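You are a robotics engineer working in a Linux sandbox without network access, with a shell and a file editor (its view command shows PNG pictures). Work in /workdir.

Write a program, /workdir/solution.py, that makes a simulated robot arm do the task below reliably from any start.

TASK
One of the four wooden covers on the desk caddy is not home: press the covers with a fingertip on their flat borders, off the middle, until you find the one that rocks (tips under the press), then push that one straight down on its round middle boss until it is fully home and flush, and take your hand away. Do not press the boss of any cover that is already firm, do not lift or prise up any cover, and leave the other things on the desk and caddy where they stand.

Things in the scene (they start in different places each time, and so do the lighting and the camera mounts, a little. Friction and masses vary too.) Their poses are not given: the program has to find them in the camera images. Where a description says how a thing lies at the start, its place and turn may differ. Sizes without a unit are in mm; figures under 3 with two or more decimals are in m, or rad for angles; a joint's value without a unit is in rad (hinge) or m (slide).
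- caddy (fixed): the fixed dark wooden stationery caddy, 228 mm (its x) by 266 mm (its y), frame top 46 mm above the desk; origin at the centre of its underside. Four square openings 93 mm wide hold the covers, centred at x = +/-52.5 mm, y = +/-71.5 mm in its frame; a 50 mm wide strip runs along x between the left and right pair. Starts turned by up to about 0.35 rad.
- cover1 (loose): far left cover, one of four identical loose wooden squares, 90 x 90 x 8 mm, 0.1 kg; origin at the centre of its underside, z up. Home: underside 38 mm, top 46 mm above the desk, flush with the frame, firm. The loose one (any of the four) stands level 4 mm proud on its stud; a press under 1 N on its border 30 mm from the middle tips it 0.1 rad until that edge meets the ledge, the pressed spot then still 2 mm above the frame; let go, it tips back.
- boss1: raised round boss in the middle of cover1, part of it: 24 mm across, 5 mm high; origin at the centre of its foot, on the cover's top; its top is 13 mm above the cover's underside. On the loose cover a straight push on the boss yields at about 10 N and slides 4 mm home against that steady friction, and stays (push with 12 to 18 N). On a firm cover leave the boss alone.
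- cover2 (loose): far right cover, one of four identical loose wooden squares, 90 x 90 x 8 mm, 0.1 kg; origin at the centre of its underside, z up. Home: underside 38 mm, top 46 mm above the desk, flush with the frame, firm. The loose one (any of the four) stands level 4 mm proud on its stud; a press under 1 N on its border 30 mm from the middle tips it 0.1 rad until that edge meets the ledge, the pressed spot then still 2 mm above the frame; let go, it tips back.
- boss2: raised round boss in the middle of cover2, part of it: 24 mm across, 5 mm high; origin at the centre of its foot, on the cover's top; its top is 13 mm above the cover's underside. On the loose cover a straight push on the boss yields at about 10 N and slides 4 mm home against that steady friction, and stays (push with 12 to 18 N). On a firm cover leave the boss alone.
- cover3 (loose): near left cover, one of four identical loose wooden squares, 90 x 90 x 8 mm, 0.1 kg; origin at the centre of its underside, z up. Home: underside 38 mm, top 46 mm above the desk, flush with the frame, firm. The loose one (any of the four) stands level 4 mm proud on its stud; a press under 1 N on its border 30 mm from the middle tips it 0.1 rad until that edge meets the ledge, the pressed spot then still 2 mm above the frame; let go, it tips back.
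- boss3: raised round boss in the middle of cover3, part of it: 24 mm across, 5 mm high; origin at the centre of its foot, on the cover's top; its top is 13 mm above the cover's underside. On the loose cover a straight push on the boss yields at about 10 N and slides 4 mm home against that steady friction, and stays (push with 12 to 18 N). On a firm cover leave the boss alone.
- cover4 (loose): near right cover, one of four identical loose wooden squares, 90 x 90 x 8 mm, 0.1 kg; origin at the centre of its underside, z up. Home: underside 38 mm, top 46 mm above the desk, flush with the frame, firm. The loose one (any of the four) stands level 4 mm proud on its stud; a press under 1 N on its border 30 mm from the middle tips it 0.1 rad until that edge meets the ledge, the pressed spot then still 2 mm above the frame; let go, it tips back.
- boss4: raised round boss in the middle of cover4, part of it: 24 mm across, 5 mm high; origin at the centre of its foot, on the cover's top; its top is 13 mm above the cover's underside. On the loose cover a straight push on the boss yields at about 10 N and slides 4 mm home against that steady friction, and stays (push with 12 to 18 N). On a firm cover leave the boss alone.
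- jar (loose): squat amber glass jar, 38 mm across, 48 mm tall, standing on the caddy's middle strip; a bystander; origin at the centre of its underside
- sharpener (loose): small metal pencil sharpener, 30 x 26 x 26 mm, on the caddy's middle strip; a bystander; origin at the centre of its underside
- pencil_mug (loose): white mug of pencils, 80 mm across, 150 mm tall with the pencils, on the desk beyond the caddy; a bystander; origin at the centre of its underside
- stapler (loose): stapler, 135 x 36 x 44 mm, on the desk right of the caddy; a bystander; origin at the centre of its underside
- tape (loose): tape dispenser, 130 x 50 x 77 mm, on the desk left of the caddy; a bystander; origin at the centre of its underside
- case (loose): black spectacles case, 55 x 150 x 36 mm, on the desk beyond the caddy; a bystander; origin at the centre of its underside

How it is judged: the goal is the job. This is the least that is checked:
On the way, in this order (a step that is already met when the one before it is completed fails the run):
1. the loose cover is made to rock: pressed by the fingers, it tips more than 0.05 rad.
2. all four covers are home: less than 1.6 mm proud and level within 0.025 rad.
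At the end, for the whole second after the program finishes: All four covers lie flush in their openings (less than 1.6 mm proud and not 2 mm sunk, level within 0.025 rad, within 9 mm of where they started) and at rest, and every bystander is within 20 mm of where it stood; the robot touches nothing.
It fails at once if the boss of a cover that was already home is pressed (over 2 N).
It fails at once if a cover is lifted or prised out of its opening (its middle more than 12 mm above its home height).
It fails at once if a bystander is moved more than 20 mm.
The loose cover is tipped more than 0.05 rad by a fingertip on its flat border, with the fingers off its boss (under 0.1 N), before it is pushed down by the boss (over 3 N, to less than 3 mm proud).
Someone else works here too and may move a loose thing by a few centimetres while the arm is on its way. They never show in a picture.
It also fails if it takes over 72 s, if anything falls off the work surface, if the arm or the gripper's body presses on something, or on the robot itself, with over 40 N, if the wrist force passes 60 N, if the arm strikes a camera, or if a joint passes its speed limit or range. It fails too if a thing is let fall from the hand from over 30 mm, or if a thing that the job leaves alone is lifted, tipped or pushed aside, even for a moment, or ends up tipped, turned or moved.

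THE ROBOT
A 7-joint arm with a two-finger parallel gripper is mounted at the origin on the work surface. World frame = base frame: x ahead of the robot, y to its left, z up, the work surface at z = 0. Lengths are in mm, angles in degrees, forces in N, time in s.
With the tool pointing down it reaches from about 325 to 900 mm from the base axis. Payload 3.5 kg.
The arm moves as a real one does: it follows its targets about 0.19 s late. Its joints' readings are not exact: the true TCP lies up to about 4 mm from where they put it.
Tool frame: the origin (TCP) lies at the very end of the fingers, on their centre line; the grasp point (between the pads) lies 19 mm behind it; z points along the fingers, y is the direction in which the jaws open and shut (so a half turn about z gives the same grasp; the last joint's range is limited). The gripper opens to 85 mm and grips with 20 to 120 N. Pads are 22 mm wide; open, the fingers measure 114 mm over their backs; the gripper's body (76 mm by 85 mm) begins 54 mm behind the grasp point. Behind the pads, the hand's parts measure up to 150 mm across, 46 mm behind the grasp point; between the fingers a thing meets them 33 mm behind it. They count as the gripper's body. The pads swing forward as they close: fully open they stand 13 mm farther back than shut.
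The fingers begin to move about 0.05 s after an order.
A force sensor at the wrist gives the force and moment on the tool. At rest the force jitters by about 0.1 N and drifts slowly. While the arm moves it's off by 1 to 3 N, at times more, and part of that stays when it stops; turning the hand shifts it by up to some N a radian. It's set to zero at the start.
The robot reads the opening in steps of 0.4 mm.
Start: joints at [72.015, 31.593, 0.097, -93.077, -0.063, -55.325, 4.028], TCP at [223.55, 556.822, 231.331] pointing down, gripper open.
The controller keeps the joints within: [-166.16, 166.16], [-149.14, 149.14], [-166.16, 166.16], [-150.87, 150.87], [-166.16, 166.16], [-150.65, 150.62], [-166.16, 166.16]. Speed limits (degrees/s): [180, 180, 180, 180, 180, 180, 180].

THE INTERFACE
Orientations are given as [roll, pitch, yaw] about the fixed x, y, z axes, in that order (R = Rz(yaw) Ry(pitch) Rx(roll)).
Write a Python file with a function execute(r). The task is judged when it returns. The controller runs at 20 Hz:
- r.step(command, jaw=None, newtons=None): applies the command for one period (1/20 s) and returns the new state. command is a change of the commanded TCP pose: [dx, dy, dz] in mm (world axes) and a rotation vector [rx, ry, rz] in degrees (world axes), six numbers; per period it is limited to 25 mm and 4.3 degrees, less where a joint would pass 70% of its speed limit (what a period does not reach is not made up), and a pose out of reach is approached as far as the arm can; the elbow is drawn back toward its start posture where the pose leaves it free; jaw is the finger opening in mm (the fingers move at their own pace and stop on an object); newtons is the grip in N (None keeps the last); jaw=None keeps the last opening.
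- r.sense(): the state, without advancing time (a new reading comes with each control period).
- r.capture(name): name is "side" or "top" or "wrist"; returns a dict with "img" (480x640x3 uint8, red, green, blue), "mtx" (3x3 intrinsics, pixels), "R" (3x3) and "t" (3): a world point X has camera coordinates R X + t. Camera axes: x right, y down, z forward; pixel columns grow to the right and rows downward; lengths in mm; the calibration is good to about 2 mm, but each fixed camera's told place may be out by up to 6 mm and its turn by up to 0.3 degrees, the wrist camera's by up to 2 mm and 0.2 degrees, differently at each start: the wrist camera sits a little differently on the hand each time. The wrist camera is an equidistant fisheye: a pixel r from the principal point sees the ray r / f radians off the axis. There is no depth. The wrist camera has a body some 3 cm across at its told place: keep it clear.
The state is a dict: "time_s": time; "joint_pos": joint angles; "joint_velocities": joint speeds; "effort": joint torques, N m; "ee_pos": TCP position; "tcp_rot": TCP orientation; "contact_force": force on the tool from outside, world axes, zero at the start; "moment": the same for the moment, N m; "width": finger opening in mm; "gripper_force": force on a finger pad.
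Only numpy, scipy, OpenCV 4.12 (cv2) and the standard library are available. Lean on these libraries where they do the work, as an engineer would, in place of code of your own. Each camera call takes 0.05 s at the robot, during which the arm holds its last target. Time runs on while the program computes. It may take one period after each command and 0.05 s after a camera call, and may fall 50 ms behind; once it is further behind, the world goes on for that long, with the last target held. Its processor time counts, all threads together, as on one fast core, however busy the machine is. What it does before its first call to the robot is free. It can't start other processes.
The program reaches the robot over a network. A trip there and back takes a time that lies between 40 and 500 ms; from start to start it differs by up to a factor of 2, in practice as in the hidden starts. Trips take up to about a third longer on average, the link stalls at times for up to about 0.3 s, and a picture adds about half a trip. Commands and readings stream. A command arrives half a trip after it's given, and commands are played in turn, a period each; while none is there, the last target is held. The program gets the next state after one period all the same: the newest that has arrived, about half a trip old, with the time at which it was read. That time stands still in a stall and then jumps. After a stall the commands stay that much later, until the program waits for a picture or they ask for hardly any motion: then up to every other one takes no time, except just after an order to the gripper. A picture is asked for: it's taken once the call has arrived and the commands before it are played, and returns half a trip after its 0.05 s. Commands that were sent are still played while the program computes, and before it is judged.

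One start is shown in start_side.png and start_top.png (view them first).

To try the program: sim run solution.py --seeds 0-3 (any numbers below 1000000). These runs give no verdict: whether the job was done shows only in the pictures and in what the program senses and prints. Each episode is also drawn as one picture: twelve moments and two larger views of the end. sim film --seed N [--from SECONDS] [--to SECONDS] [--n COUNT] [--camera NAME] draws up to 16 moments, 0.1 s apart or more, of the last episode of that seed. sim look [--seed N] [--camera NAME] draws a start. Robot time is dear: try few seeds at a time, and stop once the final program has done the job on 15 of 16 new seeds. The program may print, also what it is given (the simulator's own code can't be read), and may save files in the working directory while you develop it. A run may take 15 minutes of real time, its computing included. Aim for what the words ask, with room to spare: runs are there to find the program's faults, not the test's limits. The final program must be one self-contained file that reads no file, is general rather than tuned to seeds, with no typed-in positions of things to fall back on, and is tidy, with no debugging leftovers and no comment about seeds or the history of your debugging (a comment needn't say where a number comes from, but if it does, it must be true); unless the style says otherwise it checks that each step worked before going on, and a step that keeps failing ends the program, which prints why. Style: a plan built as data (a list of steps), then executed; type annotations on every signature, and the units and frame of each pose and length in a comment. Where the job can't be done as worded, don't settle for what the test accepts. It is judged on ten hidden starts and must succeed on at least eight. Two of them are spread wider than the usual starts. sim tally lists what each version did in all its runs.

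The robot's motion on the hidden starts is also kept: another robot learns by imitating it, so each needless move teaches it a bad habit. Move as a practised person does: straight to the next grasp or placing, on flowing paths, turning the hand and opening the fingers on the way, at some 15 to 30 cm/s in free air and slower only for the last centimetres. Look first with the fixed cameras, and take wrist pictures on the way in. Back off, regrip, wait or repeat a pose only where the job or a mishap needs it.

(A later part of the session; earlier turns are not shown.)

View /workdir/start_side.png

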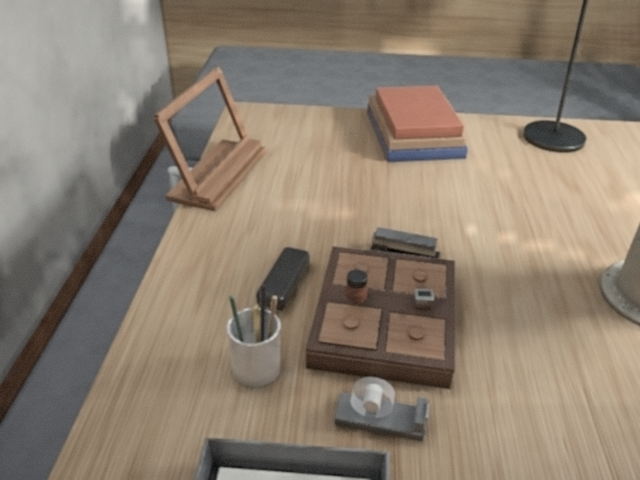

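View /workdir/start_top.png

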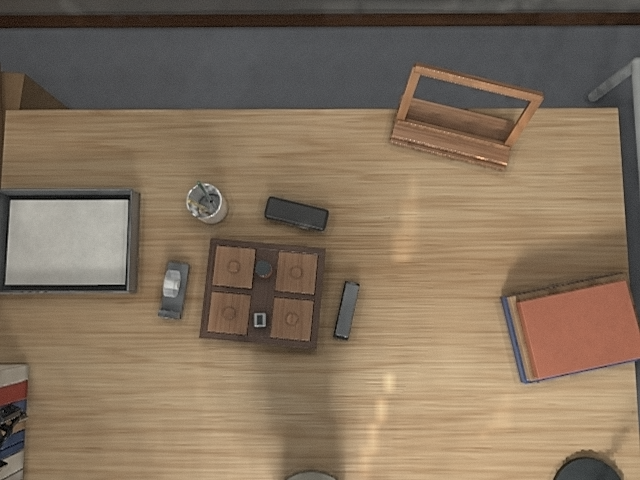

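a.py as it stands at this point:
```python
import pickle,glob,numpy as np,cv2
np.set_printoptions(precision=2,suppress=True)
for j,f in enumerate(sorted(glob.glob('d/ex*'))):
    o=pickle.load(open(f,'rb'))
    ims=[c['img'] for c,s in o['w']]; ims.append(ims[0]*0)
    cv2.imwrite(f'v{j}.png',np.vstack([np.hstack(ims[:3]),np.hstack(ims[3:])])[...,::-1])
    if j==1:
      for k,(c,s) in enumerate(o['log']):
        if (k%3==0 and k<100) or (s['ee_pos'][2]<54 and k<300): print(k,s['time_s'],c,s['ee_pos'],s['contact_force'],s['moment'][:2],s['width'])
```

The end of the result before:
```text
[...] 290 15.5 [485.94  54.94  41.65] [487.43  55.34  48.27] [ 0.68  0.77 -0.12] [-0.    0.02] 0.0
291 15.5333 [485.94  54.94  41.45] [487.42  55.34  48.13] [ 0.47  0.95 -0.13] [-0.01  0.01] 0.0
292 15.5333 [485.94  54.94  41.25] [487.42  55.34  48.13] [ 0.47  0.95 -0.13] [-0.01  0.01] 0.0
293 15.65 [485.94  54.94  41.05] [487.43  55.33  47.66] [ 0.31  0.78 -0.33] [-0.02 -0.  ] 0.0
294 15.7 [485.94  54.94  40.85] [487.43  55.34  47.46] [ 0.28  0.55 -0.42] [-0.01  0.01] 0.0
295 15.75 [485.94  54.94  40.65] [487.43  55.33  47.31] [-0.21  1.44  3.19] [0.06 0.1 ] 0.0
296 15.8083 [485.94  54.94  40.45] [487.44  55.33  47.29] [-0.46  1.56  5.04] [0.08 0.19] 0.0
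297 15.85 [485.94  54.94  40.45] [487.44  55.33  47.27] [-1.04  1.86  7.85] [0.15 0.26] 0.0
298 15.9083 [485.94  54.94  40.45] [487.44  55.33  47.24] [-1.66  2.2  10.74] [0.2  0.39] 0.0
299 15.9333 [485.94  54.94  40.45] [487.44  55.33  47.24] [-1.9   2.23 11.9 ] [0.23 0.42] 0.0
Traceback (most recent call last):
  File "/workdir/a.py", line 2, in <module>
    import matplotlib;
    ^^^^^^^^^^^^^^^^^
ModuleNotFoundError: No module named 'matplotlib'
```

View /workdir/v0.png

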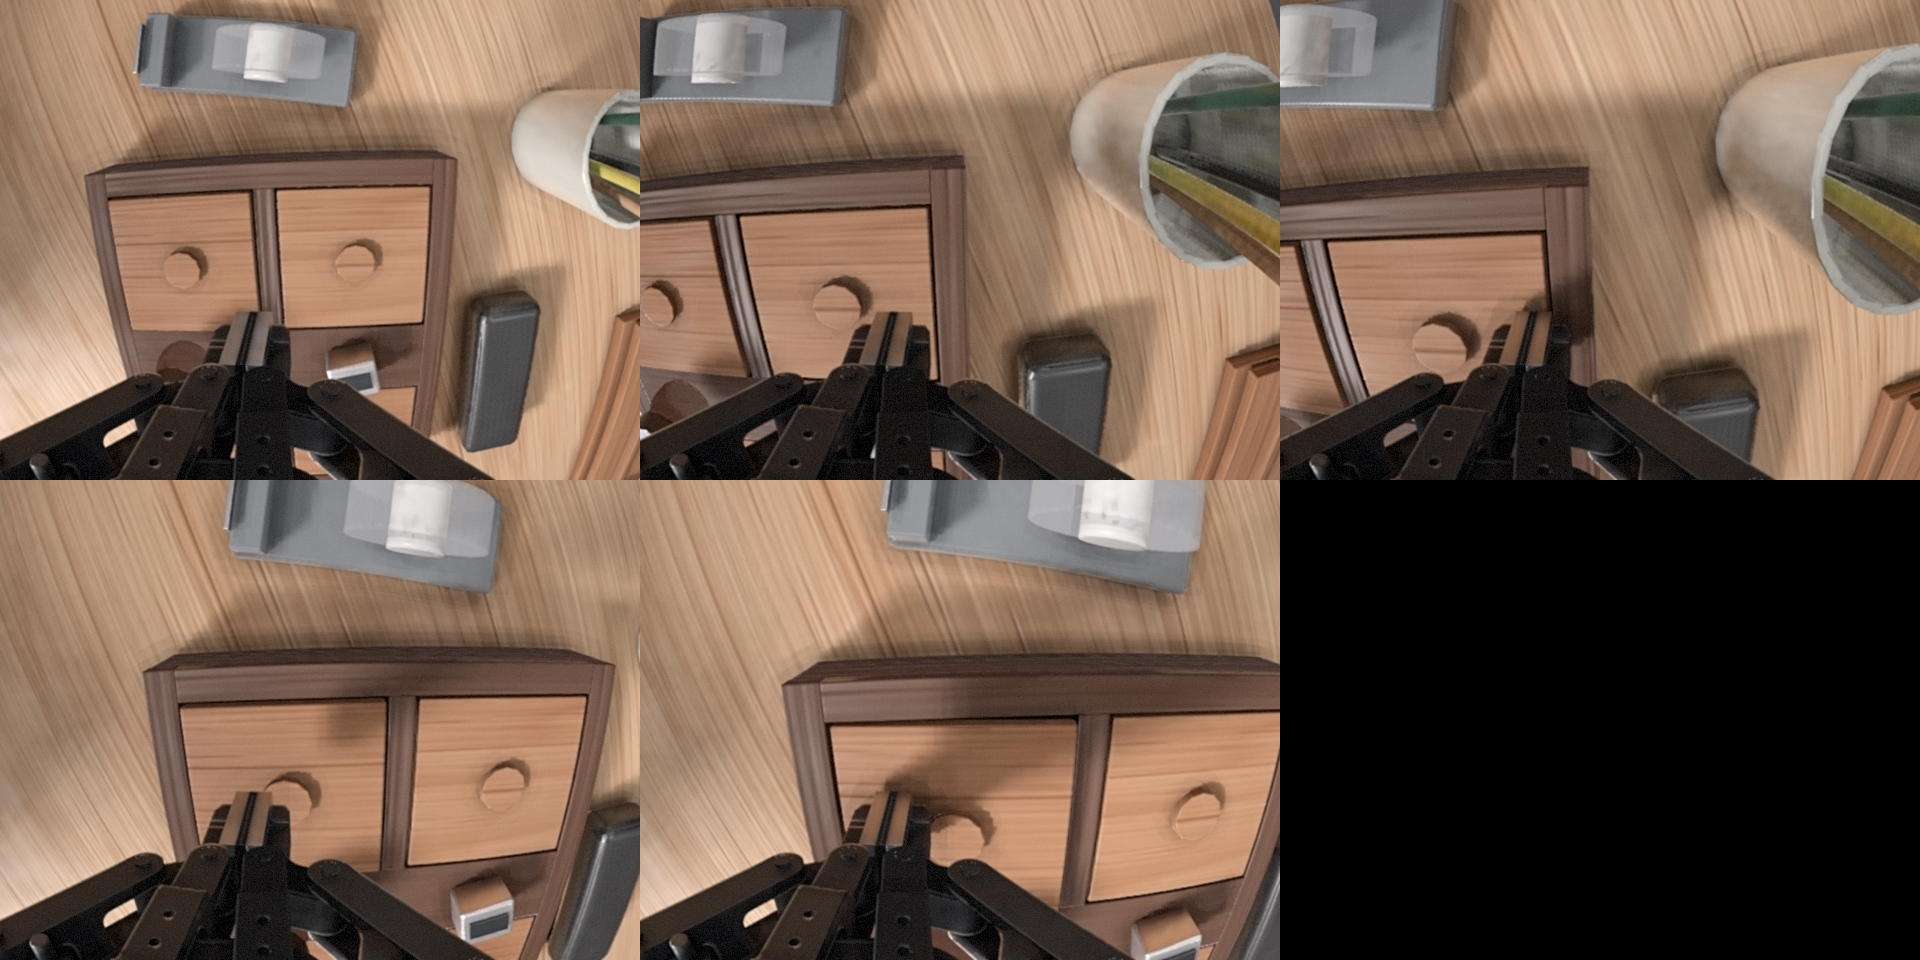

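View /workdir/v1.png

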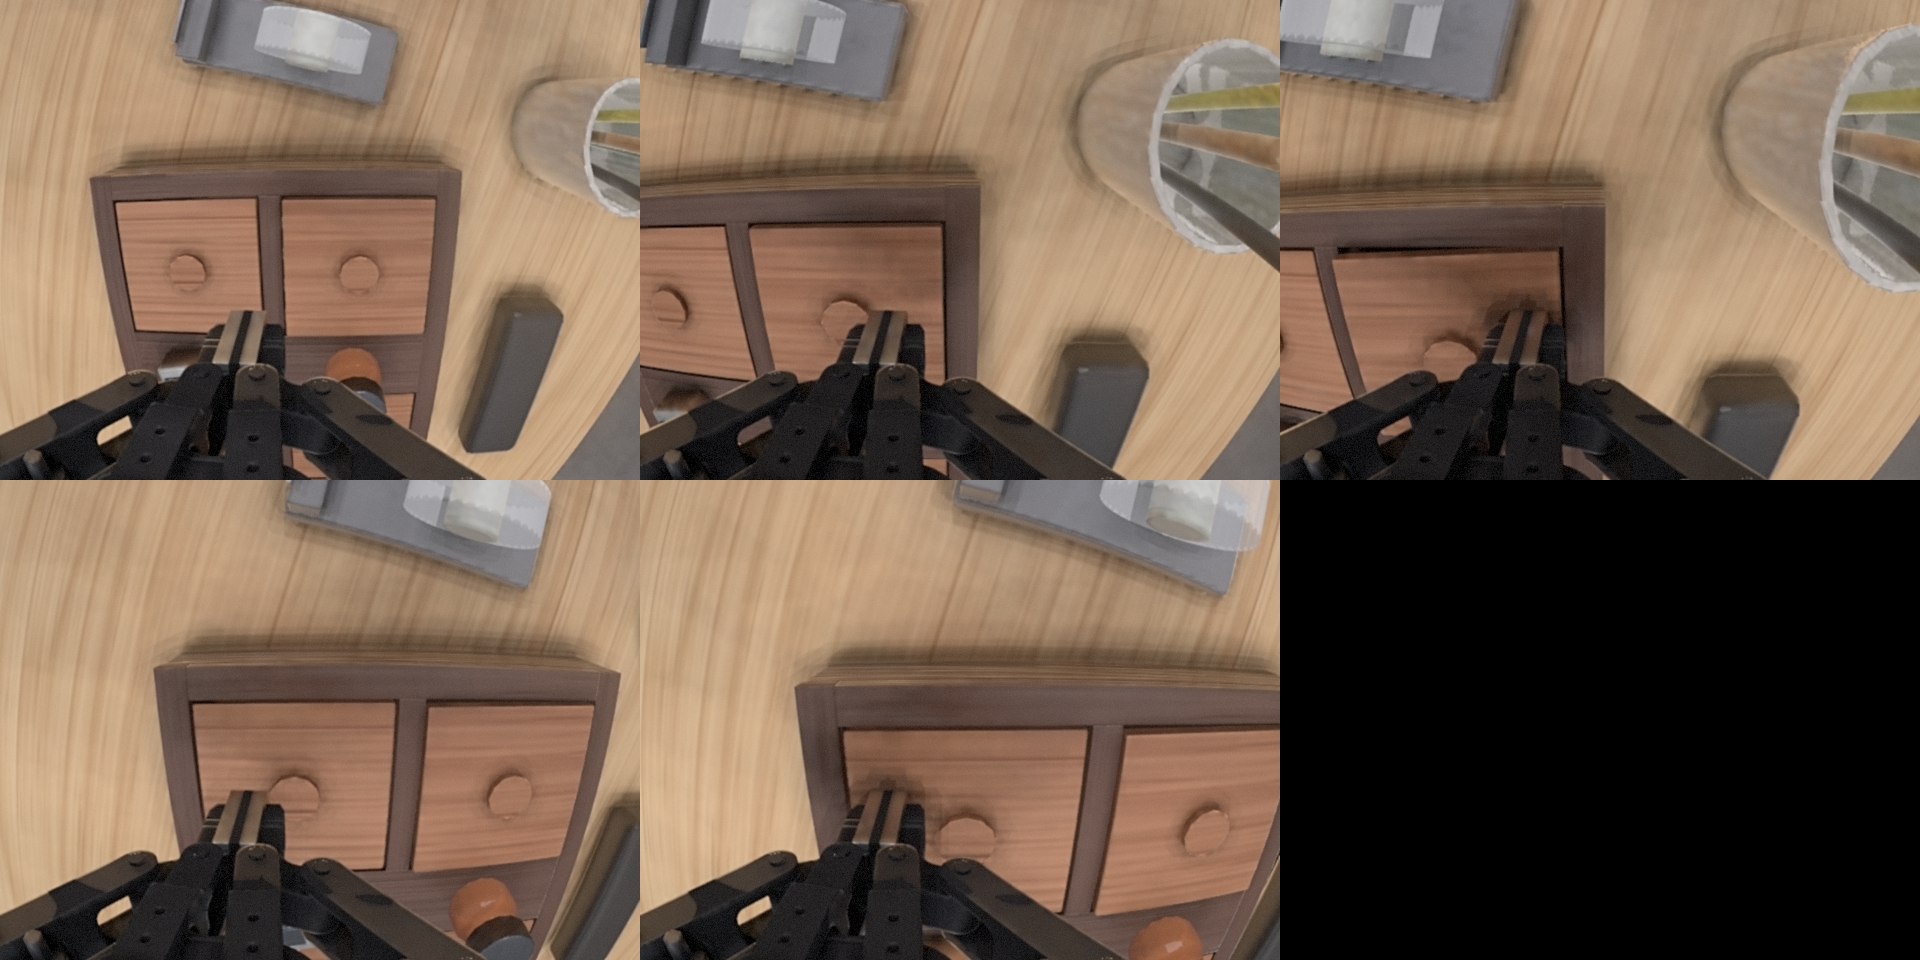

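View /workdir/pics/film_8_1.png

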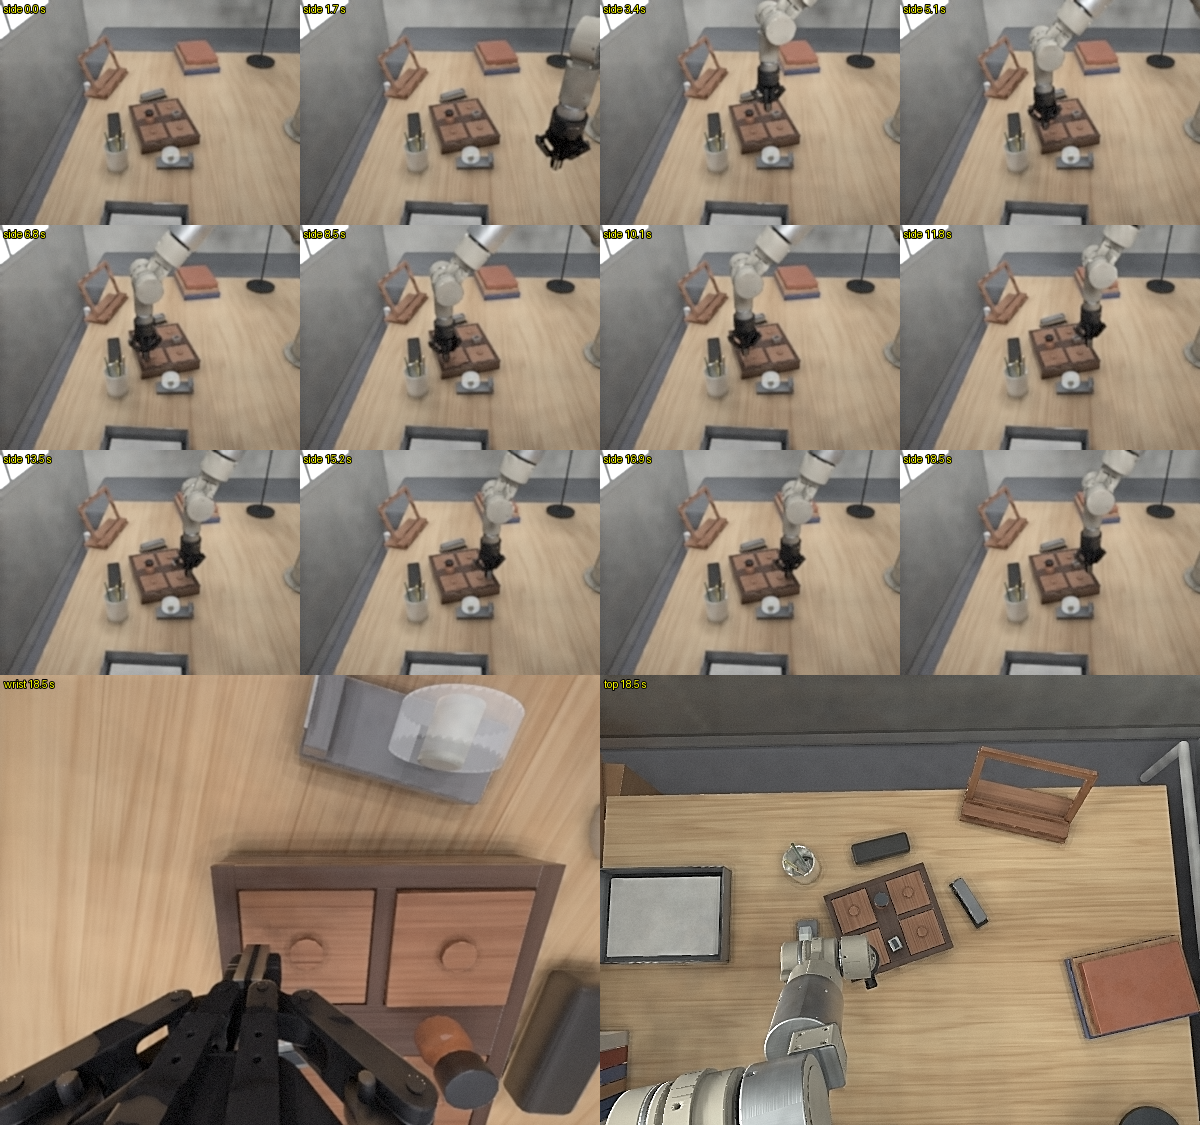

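```bash
cd /workdir; cat > solution.py <<'E'
"""Find the caddy's loose cover by rocking it, then push it home by its boss.

The fixed cameras locate the caddy and rank the covers by how proud they look.
The shut fingers press the borders in that order until the wrist camera sees a
cover tip. Only that cover's boss is pushed.

Units: mm, rad, N and s unless a comment says otherwise.
Frames: "world" is the robot's base frame. "caddy" has its origin at the centre
of the caddy's underside, x towards the far covers, y towards the left ones, z up.
"""
from __future__ import annotations

from dataclasses import dataclass, field
from functools import partial
from typing import Any, Callable

import cv2
import numpy as np
from scipy.optimize import least_squares
from scipy.spatial.transform import Rotation

# The caddy: mm, caddy frame.
FRAME_TOP = 46.0
FRAME_HALF = np.array([114.0, 133.0])
COVER_CENTRES = np.array([[52.5, 71.5], [52.5, -71.5], [-52.5, 71.5], [-52.5, -71.5]])
COVER_NAMES = ("far left", "far right", "near left", "near right")
COVER_HALF = 45.0
BOSS_HEIGHT = 5.0       # above its cover
LOOSE_PROUD = 4.0       # top of the level loose cover above the frame
TIPPED_PROUD = 2.0      # pressed spot of the tipped cover above the frame

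# The hand's way: mm, caddy frame.
BORDER_OFFSET = -32.0   # along x, from a cover's middle to the spot that is pressed
LOOK_HEIGHT = 95.0      # TCP height for wrist pictures
ARC_HEIGHT = 190.0      # control points of the paths that clear the jar
HOP_HEIGHT = 20.0       # control points of the hop onto the boss, above the pressed spot
SIGHT_MARGIN = 3.0      # allowance for error in a height taken from the wrist camera

# Motion and touch.
PERIOD = 0.05           # s
TRAVEL_SPEED = 280.0    # mm/s
NEAR_SPEED = 90.0       # mm/s
ACCELERATION = 500.0    # mm/s^2
CREEP_SPEED = 3.0       # mm/s
SLIDE_SPEED = 6.0       # mm/s
STIFFNESS = 16.0        # N/mm, about that of the arm pressing down
LOOP_DELAY = 6          # periods from a command to the reading that shows it
TOUCH_FORCE = 1.8       # N
BORDER_FORCE = 3.5      # N
BOSS_FORCE = 15.5       # N
BUMP_FORCE = 25.0       # N, ends any move

# What a picture must show.
ROCKED_TILT = 0.05      # rad
FLUSH_PROUD = 1.6       # mm
MIN_MATCH = 0.4         # correlation of the top view with the caddy's pattern
MIN_SUPPORT = 0.5       # share of the visible edge points that agree with a fit

# Outline of the shut gripper in the wrist picture, with a margin: pixels.
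GRIPPER_OUTLINE = np.array([[0, 425], [130, 360], [185, 355], [195, 315], [220, 298], [280, 298],
                            [303, 315], [308, 365], [345, 368], [530, 479], [0, 479]], np.int32)


class StepFailed(Exception):
    """A step did not do what it should; it may be tried again."""


class Unsafe(Exception):
    """The hand met something unexpected; the job must end."""


# ---------------------------------------------------------------- seeing

@dataclass(frozen=True)
class Caddy:
    """The caddy's pose and the lie of its covers."""
    origin: np.ndarray                                              # mm, world
    yaw: float                                                      # rad, about world z
    proud: np.ndarray = field(default_factory=lambda: np.zeros(4))  # mm, middles above the frame
    tilt: np.ndarray = field(default_factory=lambda: np.zeros(4))   # rad, near edge down

    def to_world(self, points: np.ndarray) -> np.ndarray:
        """Points (..., 3) in mm from the caddy frame to the world frame."""
        cos, sin = np.cos(self.yaw), np.sin(self.yaw)
        return points @ np.array([[cos, sin, 0], [-sin, cos, 0], [0, 0, 1]]) + self.origin

    def spot(self, cover: int, offset: float, height: float) -> np.ndarray:
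        """World point (mm) at a caddy-frame x offset from a cover's middle and a height (mm)."""
        x, y = COVER_CENTRES[cover]
        return self.to_world(np.array([x + offset, y, height]))


@dataclass(frozen=True)
class Edges:
    """Points on the outlines of the covers and the frame, one row each."""
    points: np.ndarray   # mm, caddy frame, with all covers home
    normals: np.ndarray  # unit vectors, caddy frame, out of the outline
    member: np.ndarray   # four columns: 1 for the cover the point is on; all 0 for the frame

    def placed(self, caddy: Caddy) -> np.ndarray:
        """The points in the caddy frame (mm), with the covers raised and tilted."""
        lever = self.points[:, 0] - self.member @ COVER_CENTRES[:, 0]
        rise = self.member @ caddy.proud + (self.member @ caddy.tilt) * lever
        return self.points + np.outer(rise, [0, 0, 1])


def model_edges() -> Edges:
    """Sample the top edges of the covers and the frame."""
    outlines = [(centre, np.full(2, COVER_HALF), member)
                for centre, member in zip(COVER_CENTRES, np.eye(4))]
    outlines.append((np.zeros(2), FRAME_HALF, np.zeros(4)))
    rows = []
    for centre, half, member in outlines:
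        for normal in np.array([[1, 0], [-1, 0], [0, 1], [0, -1]]):
            for along in np.linspace(-0.88, 0.88, 16):
                x, y = centre + half * (normal + along * normal[::-1])
                rows.append([x, y, FRAME_TOP, *normal, 0, *member])
    return Edges(*np.hsplit(np.array(rows), [3, 6]))


EDGES = model_edges()


@dataclass(frozen=True)
class View:
    """A picture and its calibration."""
    red: np.ndarray          # the channel in which covers and frame differ most
    usable: np.ndarray       # 1 where the gripper is not in the way
    intrinsics: np.ndarray   # pixels
    rotation: np.ndarray     # world to camera
    translation: np.ndarray  # mm, world to camera
    fisheye: bool

    @staticmethod
    def of(shot: dict[str, np.ndarray], wrist: bool) -> View:
        """Wrap what the robot's capture call returns."""
        red = shot["img"][..., 0].astype(np.float32)
        usable = np.ones_like(red)
        if wrist:
            cv2.fillPoly(usable, [GRIPPER_OUTLINE], 0)
        return View(cv2.GaussianBlur(red, (0, 0), 0.7), usable,
                    shot["mtx"], shot["R"], shot["t"], wrist)

    def project(self, points: np.ndarray) -> np.ndarray:
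        """Pixels (..., 2) of world points (..., 3) in mm."""
        rays = points @ self.rotation.T + self.translation
        if self.fisheye:
            off_axis = np.hypot(rays[..., 0], rays[..., 1]) + 1e-9
            scale = np.arctan2(off_axis, rays[..., 2]) / off_axis
        else:
            scale = 1 / rays[..., 2]
        focal, centre = np.diag(self.intrinsics)[:2], self.intrinsics[:2, 2]
        return rays[..., :2] * scale[..., None] * focal + centre


def sample(image: np.ndarray, pixels: np.ndarray) -> np.ndarray:
    """The image's values on a grid of pixels (rows, columns, 2); 0 outside it."""
    return cv2.remap(image, pixels.astype(np.float32), None, cv2.INTER_LINEAR)


def match_caddy(view: View) -> Caddy:
    """Rough pose of the caddy: its light and dark pattern sought over the arm's reach."""
    cell = 4.0                                       # mm per pixel of the plan view
    half = 125                                       # pixels
    middle = np.array([600.0, 0.0, FRAME_TOP])       # mm, world: middle of the plan view
    x, y = np.mgrid[-half:half + 1, -half:half + 1] * cell
    pixels = view.project(np.dstack([x, y, np.zeros_like(x)]) + middle)
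    plan = np.log(sample(view.red, pixels) + 10)

    rows, columns = 32, 37                           # pixels: half size of the pattern
    x, y = np.abs(np.mgrid[-rows:rows + 1, -columns:columns + 1]) * cell
    on_desk = (x > FRAME_HALF[0]) | (y > FRAME_HALF[1])
    on_cover = np.maximum(abs(x - COVER_CENTRES[0, 0]), abs(y - COVER_CENTRES[0, 1])) < COVER_HALF
    pattern = (on_desk + 0.7 * on_cover).astype(np.float32)

    matches = []
    for degrees in range(-42, 43, 3):
        turn = cv2.getRotationMatrix2D((half, half), degrees, 1)
        turned = cv2.warpAffine(plan, turn, plan.shape, flags=cv2.INTER_LINEAR | cv2.WARP_INVERSE_MAP)
        _, score, _, corner = cv2.minMaxLoc(cv2.matchTemplate(turned, pattern, cv2.TM_CCOEFF_NORMED))
        column, row = turn @ [corner[0] + columns, corner[1] + rows, 1]
        matches.append((score, row, column, degrees))
    score, row, column, degrees = max(matches)
    if score < MIN_MATCH:
        raise StepFailed(f"no caddy in the top picture (best match {score:.2f})")
    origin = middle + [(row - half) * cell, (column - half) * cell, -FRAME_TOP]
    return Caddy(origin, np.radians(degrees))


def find_edges(view: View, caddy: Caddy, reach: float) -> tuple[Edges, np.ndarray, np.ndarray, int]:
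    """Seek each model edge in the picture, up to `reach` mm to either side of it.

    Returns the edge points found, their pixels, the edges' unit normals in the
    picture, and the number of points that were in view.
    """
    points, normals = EDGES.placed(caddy), EDGES.normals
    tangents = np.cross([0, 0, 1], normals)
    offsets = np.linspace(-reach, reach, 49)
    lines = points[:, None] + offsets[:, None] * normals[:, None]
    grids = [view.project(caddy.to_world(lines + shift * tangents[:, None])) for shift in (-1.5, 0, 1.5)]
    profile = np.mean([sample(view.red, grid) for grid in grids], axis=0)
    clear = sample(view.usable, grids[1]) > 0.99

    # Going outwards, a cover's edge turns darker and the frame's edge lighter.
    on_cover = EDGES.member.any(axis=1)
    slope = np.gradient(profile, axis=1) * np.where(on_cover, -1, 1)[:, None] * clear
    peak = slope[:, 1:-1].argmax(axis=1) + 1
    index = np.arange(len(points))
    before, at, after = (slope[index, peak + k] for k in (-1, 0, 1))
    fraction = 0.5 * (before - after) / np.minimum(before - 2 * at + after, -1e-6)
    offset = offsets[peak] + np.clip(fraction, -1, 1) * (offsets[1] - offsets[0])

    # Where the frame's side wall shows, its top edge is dark against dark.
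    camera = -view.rotation.T @ view.translation
    world = caddy.to_world(points)
    facing = np.sum((camera - world) * (caddy.to_world(normals) - caddy.origin), axis=1) > 0
    visible = (clear.mean(axis=1) > 0.9) & (on_cover | ~facing)
    pixel_step = np.linalg.norm(grids[1][:, 1] - grids[1][:, 0], axis=1)
    sharp = at / pixel_step > 0.03 * profile.mean(axis=1)
    keep = visible & sharp & (at >= before) & (at >= after)

    pixels = view.project(caddy.to_world(points + offset[:, None] * normals))
    along = (grids[2] - grids[0])[:, len(offsets) // 2]
    across = along[:, ::-1] * [1, -1] / np.linalg.norm(along, axis=1, keepdims=True)
    found = Edges(EDGES.points[keep], normals[keep], EDGES.member[keep])
    return found, pixels[keep], across[keep], int(visible.sum())


def fit_caddy(view: View, guess: Caddy, reaches: tuple[float, ...], pressed: int | None = None) -> Caddy:
    """Fit the caddy's pose, its covers' heights and the pressed cover's tilt to a picture.

    `reaches` are the search distances (mm) of successive rounds.
    """
    def unpack(values: np.ndarray) -> Caddy:
        tilt = (np.arange(4) == pressed) * values[8] / COVER_HALF
        return Caddy(values[:3], values[3] / FRAME_HALF[1], values[4:8], tilt)

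    def misfit(values: np.ndarray) -> np.ndarray:
        caddy = unpack(values)
        error = view.project(caddy.to_world(edges.placed(caddy))) - pixels
        return np.concatenate([np.sum(error * across, axis=1), (values - start) * prior_weight])

    # The unknowns are all in mm: an angle is the distance by which it moves an edge.
    start = np.array([*guess.origin, guess.yaw * FRAME_HALF[1], *guess.proud, 0.0])
    prior_weight = np.array([0.02, 0.02, 0.1, 0.02, 0.1, 0.1, 0.1, 0.1, 0.1])  # pixels per mm
    values = start
    for reach in reaches:
        edges, pixels, across, visible = find_edges(view, unpack(values), reach)
        tolerance = reach / (5.0 if view.fisheye else 12.0)  # pixels
        fit = least_squares(misfit, values, loss="cauchy", f_scale=tolerance, ftol=1e-3, max_nfev=15)
        values = fit.x
    agreeing = int(np.sum(np.abs(fit.fun[:len(pixels)]) < 1.5))
    if agreeing < max(MIN_SUPPORT * visible, 30):
        raise StepFailed(f"only {agreeing} of {visible} edge points fit the caddy")
    return unpack(values)
E
cat > t.py <<'E'
import pickle,glob,time,numpy as np,cv2
from solution import *
import solution as S
np.set_printoptions(precision=2,suppress=True,linewidth=200)
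def show(n,c): print('  ',n,c.origin,round(c.yaw,4),c.proud,c.tilt*100)
def draw(v,c,img):
    e,p,a,vis=find_edges(v,c,3. if v.fisheye else 5)
    im=img[...,::-1].copy()
    q=v.project(c.to_world(e.placed(c)));r=np.abs(((q-p)*a).sum(1))
    for x,k in zip(p,r): cv2.circle(im,tuple(int(round(z)) for z in x),1,(0,255,0) if k<1.5 else (0,0,255),-1)
    if v.fisheye: cv2.polylines(im,[GRIPPER_OUTLINE],True,(255,0,0))
    print('      support',(r<1.5).sum(),vis,'rms',np.median(r).round(2))
    return im
if __name__=='__main__':
  ims=[]
  for f in sorted(glob.glob('d/start*'))+sorted(glob.glob('d/ex*')):
    o=pickle.load(open(f,'rb'));print(f)
    t=time.process_time()
    v=View.of(o['top'],False);c=fit_caddy(v,match_caddy(v),(9,5));show('top',c)
    v2=View.of(o['side'],False);s=fit_caddy(v2,Caddy(c.origin,c.yaw),(18,9,6));show('side',s);print(time.process_time()-t)
    draw(v2,s,o['side']['img'])
    g=Caddy(c.origin*[1,1,0],c.yaw)
    for k,(w,st) in enumerate(o.get('w',[])):
        v=View.of(w,True);t=time.process_time();g2=fit_caddy(v,g,(15,6,3),{2:0,4:2}.get(k));show('wrist %.3f'%(time.process_time()-t),g2)
        ims.append(draw(v,g2,w['img']))
  cv2.imwrite('v.png',np.vstack([np.hstack([ims[i] for i in r]) for r in((1,2,4),(6,7,9))]))
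E
python3 t.py
```

View /workdir/v.png

```text
d/start_1799214703051.pkl
   top [588.85  12.94  -6.58] 0.3155 [ 3.41 -2.2  -5.35 -4.39] [0. 0. 0. 0.]
   side [591.66  -1.27  -5.47] 0.3136 [3.54 0.46 0.43 0.86] [0. 0. 0. 0.]
0.1291754409999999
      support 270 288 rms 0.15
d/start_1799214704587.pkl
   top [591.14 -50.07   2.12] -0.2891 [ -6.73   2.08 -12.37  -4.52] [0. 0. 0. 0.]
   side [592.52 -47.91  -6.18] -0.2848 [ 0.68  4.24  0.19 -0.04] [0. 0. 0. 0.]
0.10841596899999995
      support 275 288 rms 0.2
d/start_1799214704611.pkl
   top [615.09  -3.22   1.19] 0.057 [-8.26 -3.81 -0.92 -5.5 ] [0. 0. 0. 0.]
   side [613.75  -0.96   1.58] 0.0548 [-1.63 -0.66  2.21 -1.19] [0. 0. 0. 0.]
0.10476995899999997
      support 286 304 rms 0.34
d/start_1799214704840.pkl
   top [582.84 -76.59   2.87] -0.3423 [-7.7  -5.44 -8.34 -7.3 ] [0. 0. 0. 0.]
   side [576.4  -76.57  -6.83] -0.3352 [2.1  1.32 6.39 1.88] [0. 0. 0. 0.]
0.09468338499999995
      support 269 288 rms 0.18
d/start_1799214708054.pkl
   top [530.01   4.29  -0.81] -0.2982 [-10.99  -4.12  -8.63 -22.13] [0. 0. 0. 0.]
   side [534.24  -2.77  -9.5 ] -0.2926 [-1.48  2.73 -1.62 -0.72] [0. 0. 0. 0.]
0.11205662900000002
      support 271 288 rms 0.2
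d/start_1799214709862.pkl
   top [560.36 132.41  -7.27] -0.1532 [-1.24 -6.85 -1.52 -3.32] [0. 0. 0. 0.]
   side [559.95 129.06  -3.22] -0.1499 [-0.21 -0.24 -0.17  4.16] [0. 0. 0. 0.]
0.11227270099999997
      support 273 288 rms 0.25
d/ex_583.pkl
   top [582.84 -76.59   2.87] -0.3423 [-7.7  -5.44 -8.34 -7.3 ] [0. 0. 0. 0.]
   side [576.4  -76.57  -6.83] -0.3352 [2.1  1.32 6.39 1.88] [0. 0. 0. 0.]
0.11840300500000023
      support 269 288 rms 0.18
   wrist 0.039 [576.25 -82.     1.29] -0.3363 [-1.55  0.09  2.56  0.  ] [0. 0. 0. 0.]
      support 135 135 rms 0.19
   wrist 0.041 [576.2  -81.97   2.77] -0.3379 [-2.6   0.    2.15  0.  ] [0. 0. 0. 0.]
      support 80 81 rms 0.16
   wrist 0.039 [575.89 -82.14  -1.47] -0.3374 [  0.69   0.   -14.93   0.  ] [-1.52 -0.   -0.   -0.  ]
      support 48 59 rms 0.18
   wrist 0.030 [577.09 -81.57   0.56] -0.3336 [-0.79 -0.37  2.72  0.  ] [0. 0. 0. 0.]
      support 124 134 rms 0.18
   wrist 0.040 [577.62 -81.51  11.9 ] -0.334 [-12.13 -10.55  -9.76   0.  ] [0.  0.  2.6 0. ]
      support 93 107 rms 0.24
d/ex_587.pkl
   top [588.85  12.94  -6.58] 0.3155 [ 3.41 -2.2  -5.35 -4.39] [0. 0. 0. 0.]
   side [591.66  -1.27  -5.47] 0.3136 [3.54 0.46 0.43 0.86] [0. 0. 0. 0.]
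0.10501859599999985
      support 270 288 rms 0.15
   wrist 0.032 [589.77  -1.05   0.69] 0.3166 [ 2.44  0.09 -0.57  0.  ] [0. 0. 0. 0.]
      support 130 130 rms 0.16
   wrist 0.036 [590.11  -1.02   1.8 ] 0.3138 [ 2.24  0.   -0.35  0.  ] [0. 0. 0. 0.]
      support 78 78 rms 0.19
   wrist 0.037 [590.29  -0.92   2.45] 0.3153 [ 2.32  0.   -0.97  0.  ] [-8.7 -0.  -0.  -0. ]
      support 47 53 rms 0.17
   wrist 0.030 [589.9   -0.43   0.14] 0.3187 [ 2.78  0.06 -0.95  0.  ] [0. 0. 0. 0.]
      support 123 132 rms 0.26
   wrist 0.036 [589.99  -0.16  -0.34] 0.3215 [ 3.81  0.35 -0.48  0.  ] [0.  0.  2.9 0. ]
      support 93 97 rms 0.33
```

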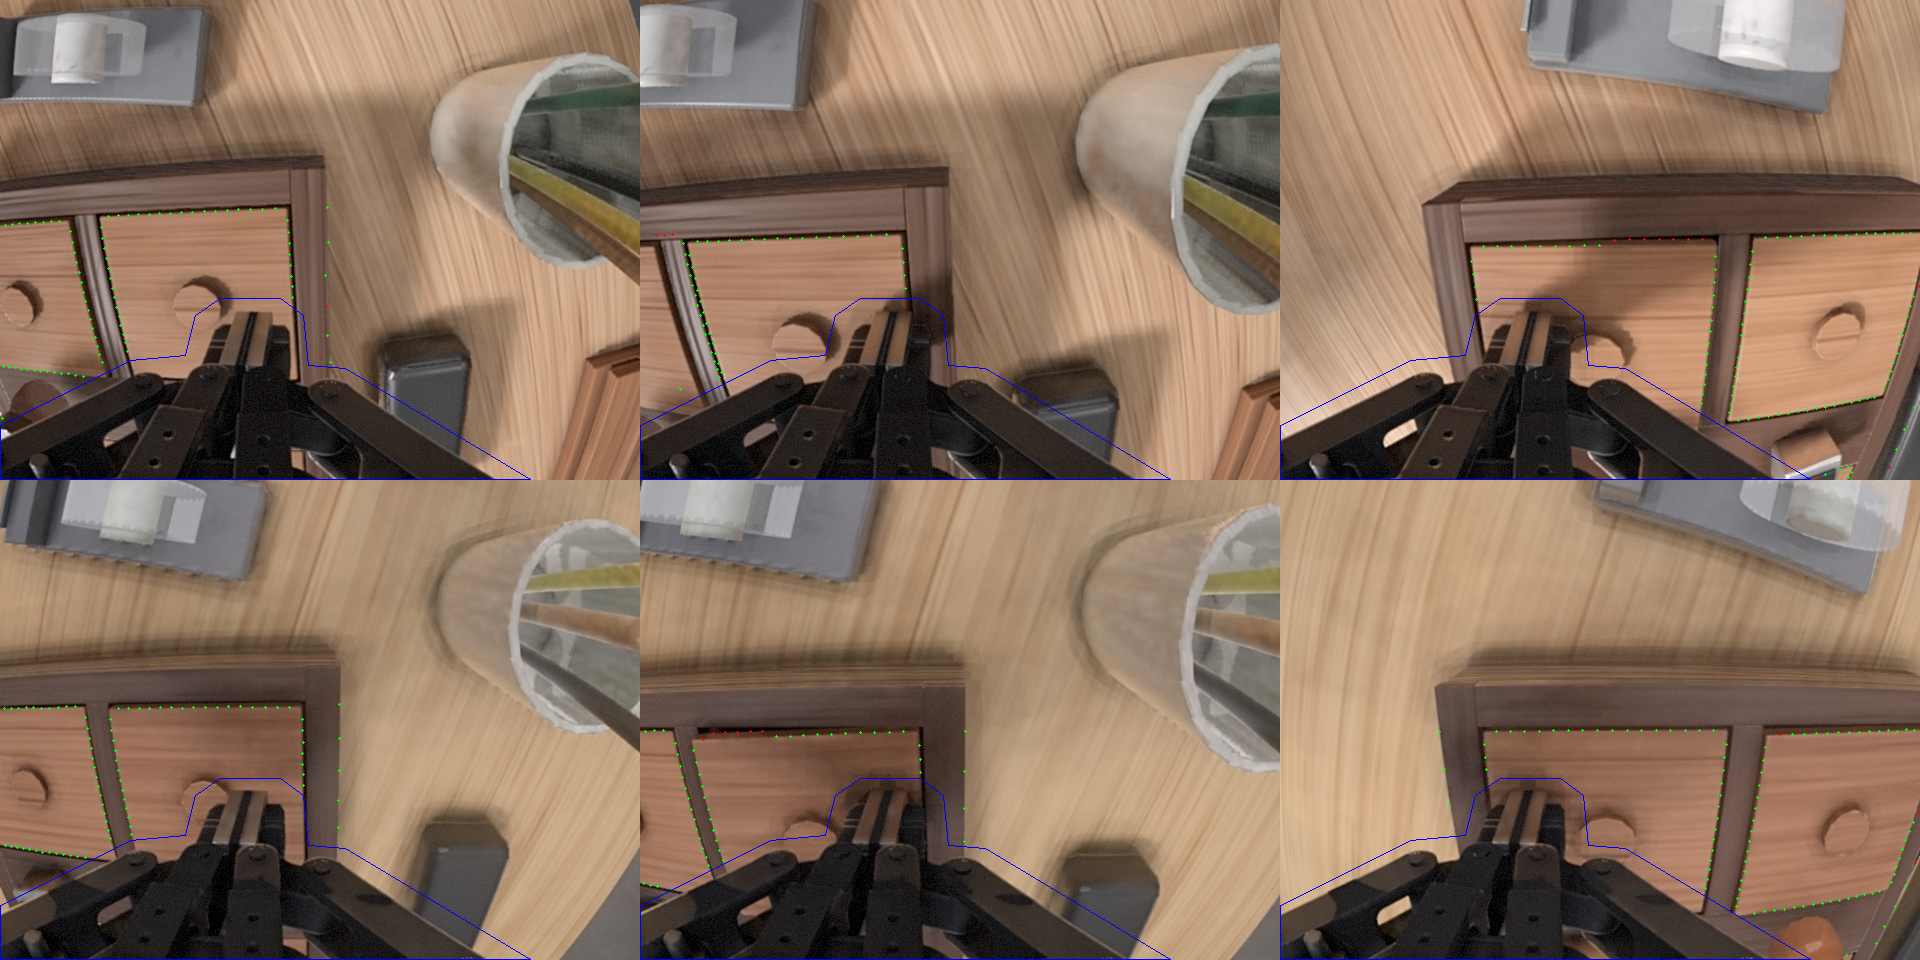

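```bash
cd /workdir; python3 - <<'E'
s=open('solution.py').read()
def rep(a,b):
    global s
    assert s.count(a)==1,a
    s=s.replace(a,b)
rep('''    """The caddy's pose and the lie of its covers."""''','''    """The caddy's pose and the heights of its covers."""''')
rep('''# mm, middles above the frame
    tilt: np.ndarray = field(default_factory=lambda: np.zeros(4))   # rad, near edge down
''','''# mm, above the frame
''')
rep('''        """The points in the caddy frame (mm), with the covers raised and tilted."""
        lever = self.points[:, 0] - self.member @ COVER_CENTRES[:, 0]
        rise = self.member @ caddy.proud + (self.member @ caddy.tilt) * lever
        return self.points + np.outer(rise, [0, 0, 1])''','''        """The points in the caddy frame (mm), with each cover at its height."""
        return self.points + np.outer(self.member @ caddy.proud, [0, 0, 1])''')
rep(''', pressed: int | None = None) -> Caddy:
    """Fit the caddy's pose, its covers' heights and the pressed cover's tilt to a picture.''',''') -> Caddy:
    """Fit the caddy's pose and its covers' heights to the edges in a picture.''')
rep('''        tilt = (np.arange(4) == pressed) * values[8] / COVER_HALF
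        return Caddy(values[:3], values[3] / FRAME_HALF[1], values[4:8], tilt)''','''        return Caddy(values[:3], values[3] / FRAME_HALF[1], values[4:])''')
rep("*guess.proud, 0.0])","*guess.proud])")
rep("0.02, 0.1, 0.1, 0.1, 0.1, 0.1])","0.02, 0.1, 0.1, 0.1, 0.1])")
rep("an angle is the distance","the yaw is the distance")
s+='''

def grain(view: View, caddy: Caddy, cover: int, tilt: float, margin: float) -> np.ndarray:
    """Plan view of the wood grain on a cover's left border, were the cover tilted so.

    `tilt` is in rad, near edge down; `margin` (mm) widens the strip along caddy y.
    """
    cell = 0.4                                                  # mm per pixel
    y, x = np.mgrid[14 - margin:35 + margin:cell, -40:40:cell]  # mm, from the cover's middle
    middle = [*COVER_CENTRES[cover], FRAME_TOP + caddy.proud[cover]]
    points = caddy.to_world(np.dstack([x, y, tilt * x]) + middle)
    strip = np.log(sample(view.red, view.project(points)) + 10)
    strip = cv2.blur(strip, (9, 1))
    detail = strip - cv2.blur(strip, (1, 9))
    return np.tanh(detail / (3 * np.median(np.abs(detail)) + 1e-6))


def measure_tilt(before: View, pressed: View, caddy: Caddy, cover: int) -> float:
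    """How far (rad) a cover has tipped: the tilt at which its grain matches the earlier picture."""
    level = grain(before, caddy, cover, 0.0, 0.0)
    tilts = np.arange(-0.05, 0.15, 0.005)
    scores = [cv2.matchTemplate(grain(pressed, caddy, cover, tilt, 2.0), level, cv2.TM_CCOEFF_NORMED).max()
              for tilt in tilts]
    if max(scores) < MIN_MATCH:
        raise StepFailed(f"the cover's grain is not recognised (best match {max(scores):.2f})")
    return float(tilts[np.argmax(scores)])
'''
open('solution.py','w').write(s)
E
sed -i 's/,c.tilt\*100//; /^if __name__/,$d' t.py
cat > t2.py <<'E'
from t import *
ims=[]
rng=np.random.default_rng(0)
for f in sorted(glob.glob('d/ex*')):
    o=pickle.load(open(f,'rb'));print(f)
    v=View.of(o['top'],False);c=fit_caddy(v,match_caddy(v),(9,5))
    W=[View.of(w,True) for w,_ in o['w']]
    for a,b,cov in((0,2,0),(1,2,0),(0,4,2),(3,4,2)):
        g=fit_caddy(W[a],Caddy(c.origin*[1,1,0],c.yaw),(24,9,4));show('w',g)
        lv=grain(W[a],g,cov,0,0)
        print(np.array([cv2.matchTemplate(grain(W[b],g,cov,t,2.),lv,cv2.TM_CCOEFF_NORMED).max() for t in np.arange(-.12,.15,.015)]))
    for v,re in((W[3],(24,9,4)),(View.of(o['side'],False),(28,10,6))):
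      ref=fit_caddy(v,Caddy(c.origin*[1,1,0],c.yaw),re)
      out=[]
      for k in range(20):
        try: g=fit_caddy(v,Caddy(ref.origin*[1,1,0]+rng.uniform(-1,1,3)*[22,22,4],ref.yaw+rng.normal()*.015),re);out.append(np.abs(np.r_[(g.origin-ref.origin)[:2],g.proud+g.origin[2]-ref.proud-ref.origin[2]][[0,1,2,4]]).max())
        except StepFailed: out.append(-1)
      print(np.array(out))
print(np.arange(-.12,.15,.015))
E
python3 t2.py
```

```text
d/ex_583.pkl
   w [576.2  -82.     1.27] -0.3365 [-1.55  0.06  2.55  0.  ]
[0.13 0.13 0.18 0.29 0.43 0.57 0.7  0.79 0.83 0.82 0.76 0.65 0.52 0.38 0.25 0.15 0.12 0.11 0.11]
   w [576.17 -81.98   1.65] -0.3376 [-1.54  0.    3.18  0.  ]
[0.12 0.11 0.16 0.3  0.45 0.6  0.74 0.84 0.87 0.84 0.76 0.62 0.47 0.31 0.19 0.12 0.11 0.11 0.11]
   w [576.2  -82.     1.27] -0.3365 [-1.55  0.06  2.55  0.  ]
[0.15 0.18 0.18 0.13 0.06 0.06 0.11 0.17 0.24 0.36 0.5  0.61 0.71 0.76 0.73 0.63 0.49 0.38 0.3 ]
   w [577.13 -81.6    0.64] -0.3333 [-0.86 -0.52  2.6   0.  ]
[0.09 0.12 0.12 0.11 0.12 0.12 0.11 0.16 0.23 0.32 0.47 0.59 0.71 0.77 0.75 0.65 0.52 0.39 0.31]
[0.02 0.02 0.03 0.08 0.   0.02 0.01 0.01 0.05 0.02 0.02 0.06 0.03 0.03 0.02 0.05 0.02 0.01 0.06 0.04]
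[0.62 2.48 2.57 1.63 0.96 1.01 1.07 0.99 0.34 0.35 1.69 0.19 2.16 3.39 0.62 1.14 1.02 0.51 1.88 1.27]
d/ex_587.pkl
   w [589.78  -1.09   0.75] 0.317 [ 2.38  0.   -0.7   0.  ]
[ 0.51  0.51  0.49  0.47  0.43  0.38  0.35  0.32  0.28  0.25  0.22  0.2   0.18  0.15  0.11  0.07  0.03  0.   -0.  ]
   w [590.1   -1.04   0.82] 0.3135 [3.17 0.   0.65 0.  ]
[0.54 0.53 0.52 0.49 0.45 0.42 0.37 0.36 0.34 0.32 0.3  0.26 0.22 0.17 0.13 0.09 0.06 0.04 0.03]
   w [589.78  -1.09   0.75] 0.317 [ 2.38  0.   -0.7   0.  ]
[0.13 0.14 0.24 0.37 0.5  0.61 0.69 0.73 0.73 0.69 0.61 0.49 0.37 0.24 0.17 0.18 0.2  0.2  0.2 ]
   w [589.88  -0.45   0.07] 0.3184 [ 2.78  0.2  -0.89  0.  ]
[0.15 0.14 0.22 0.34 0.47 0.58 0.68 0.74 0.75 0.7  0.61 0.51 0.38 0.26 0.16 0.15 0.18 0.21 0.21]
[0.06 0.05 0.04 0.07 0.03 0.04 0.02 0.05 0.04 0.03 0.06 0.03 0.02 0.03 0.04 0.06 0.04 0.03 0.06 0.04]
[0.16 0.08 0.49 0.19 4.08 0.17 0.08 2.96 0.28 0.22 0.12 0.14 0.15 0.65 0.1  0.31 0.19 0.12 0.14 0.03]
[-0.12 -0.1  -0.09 -0.07 -0.06 -0.04 -0.03 -0.01  0.    0.02  0.03  0.04  0.06  0.08  0.09  0.1   0.12  0.14  0.15]
```

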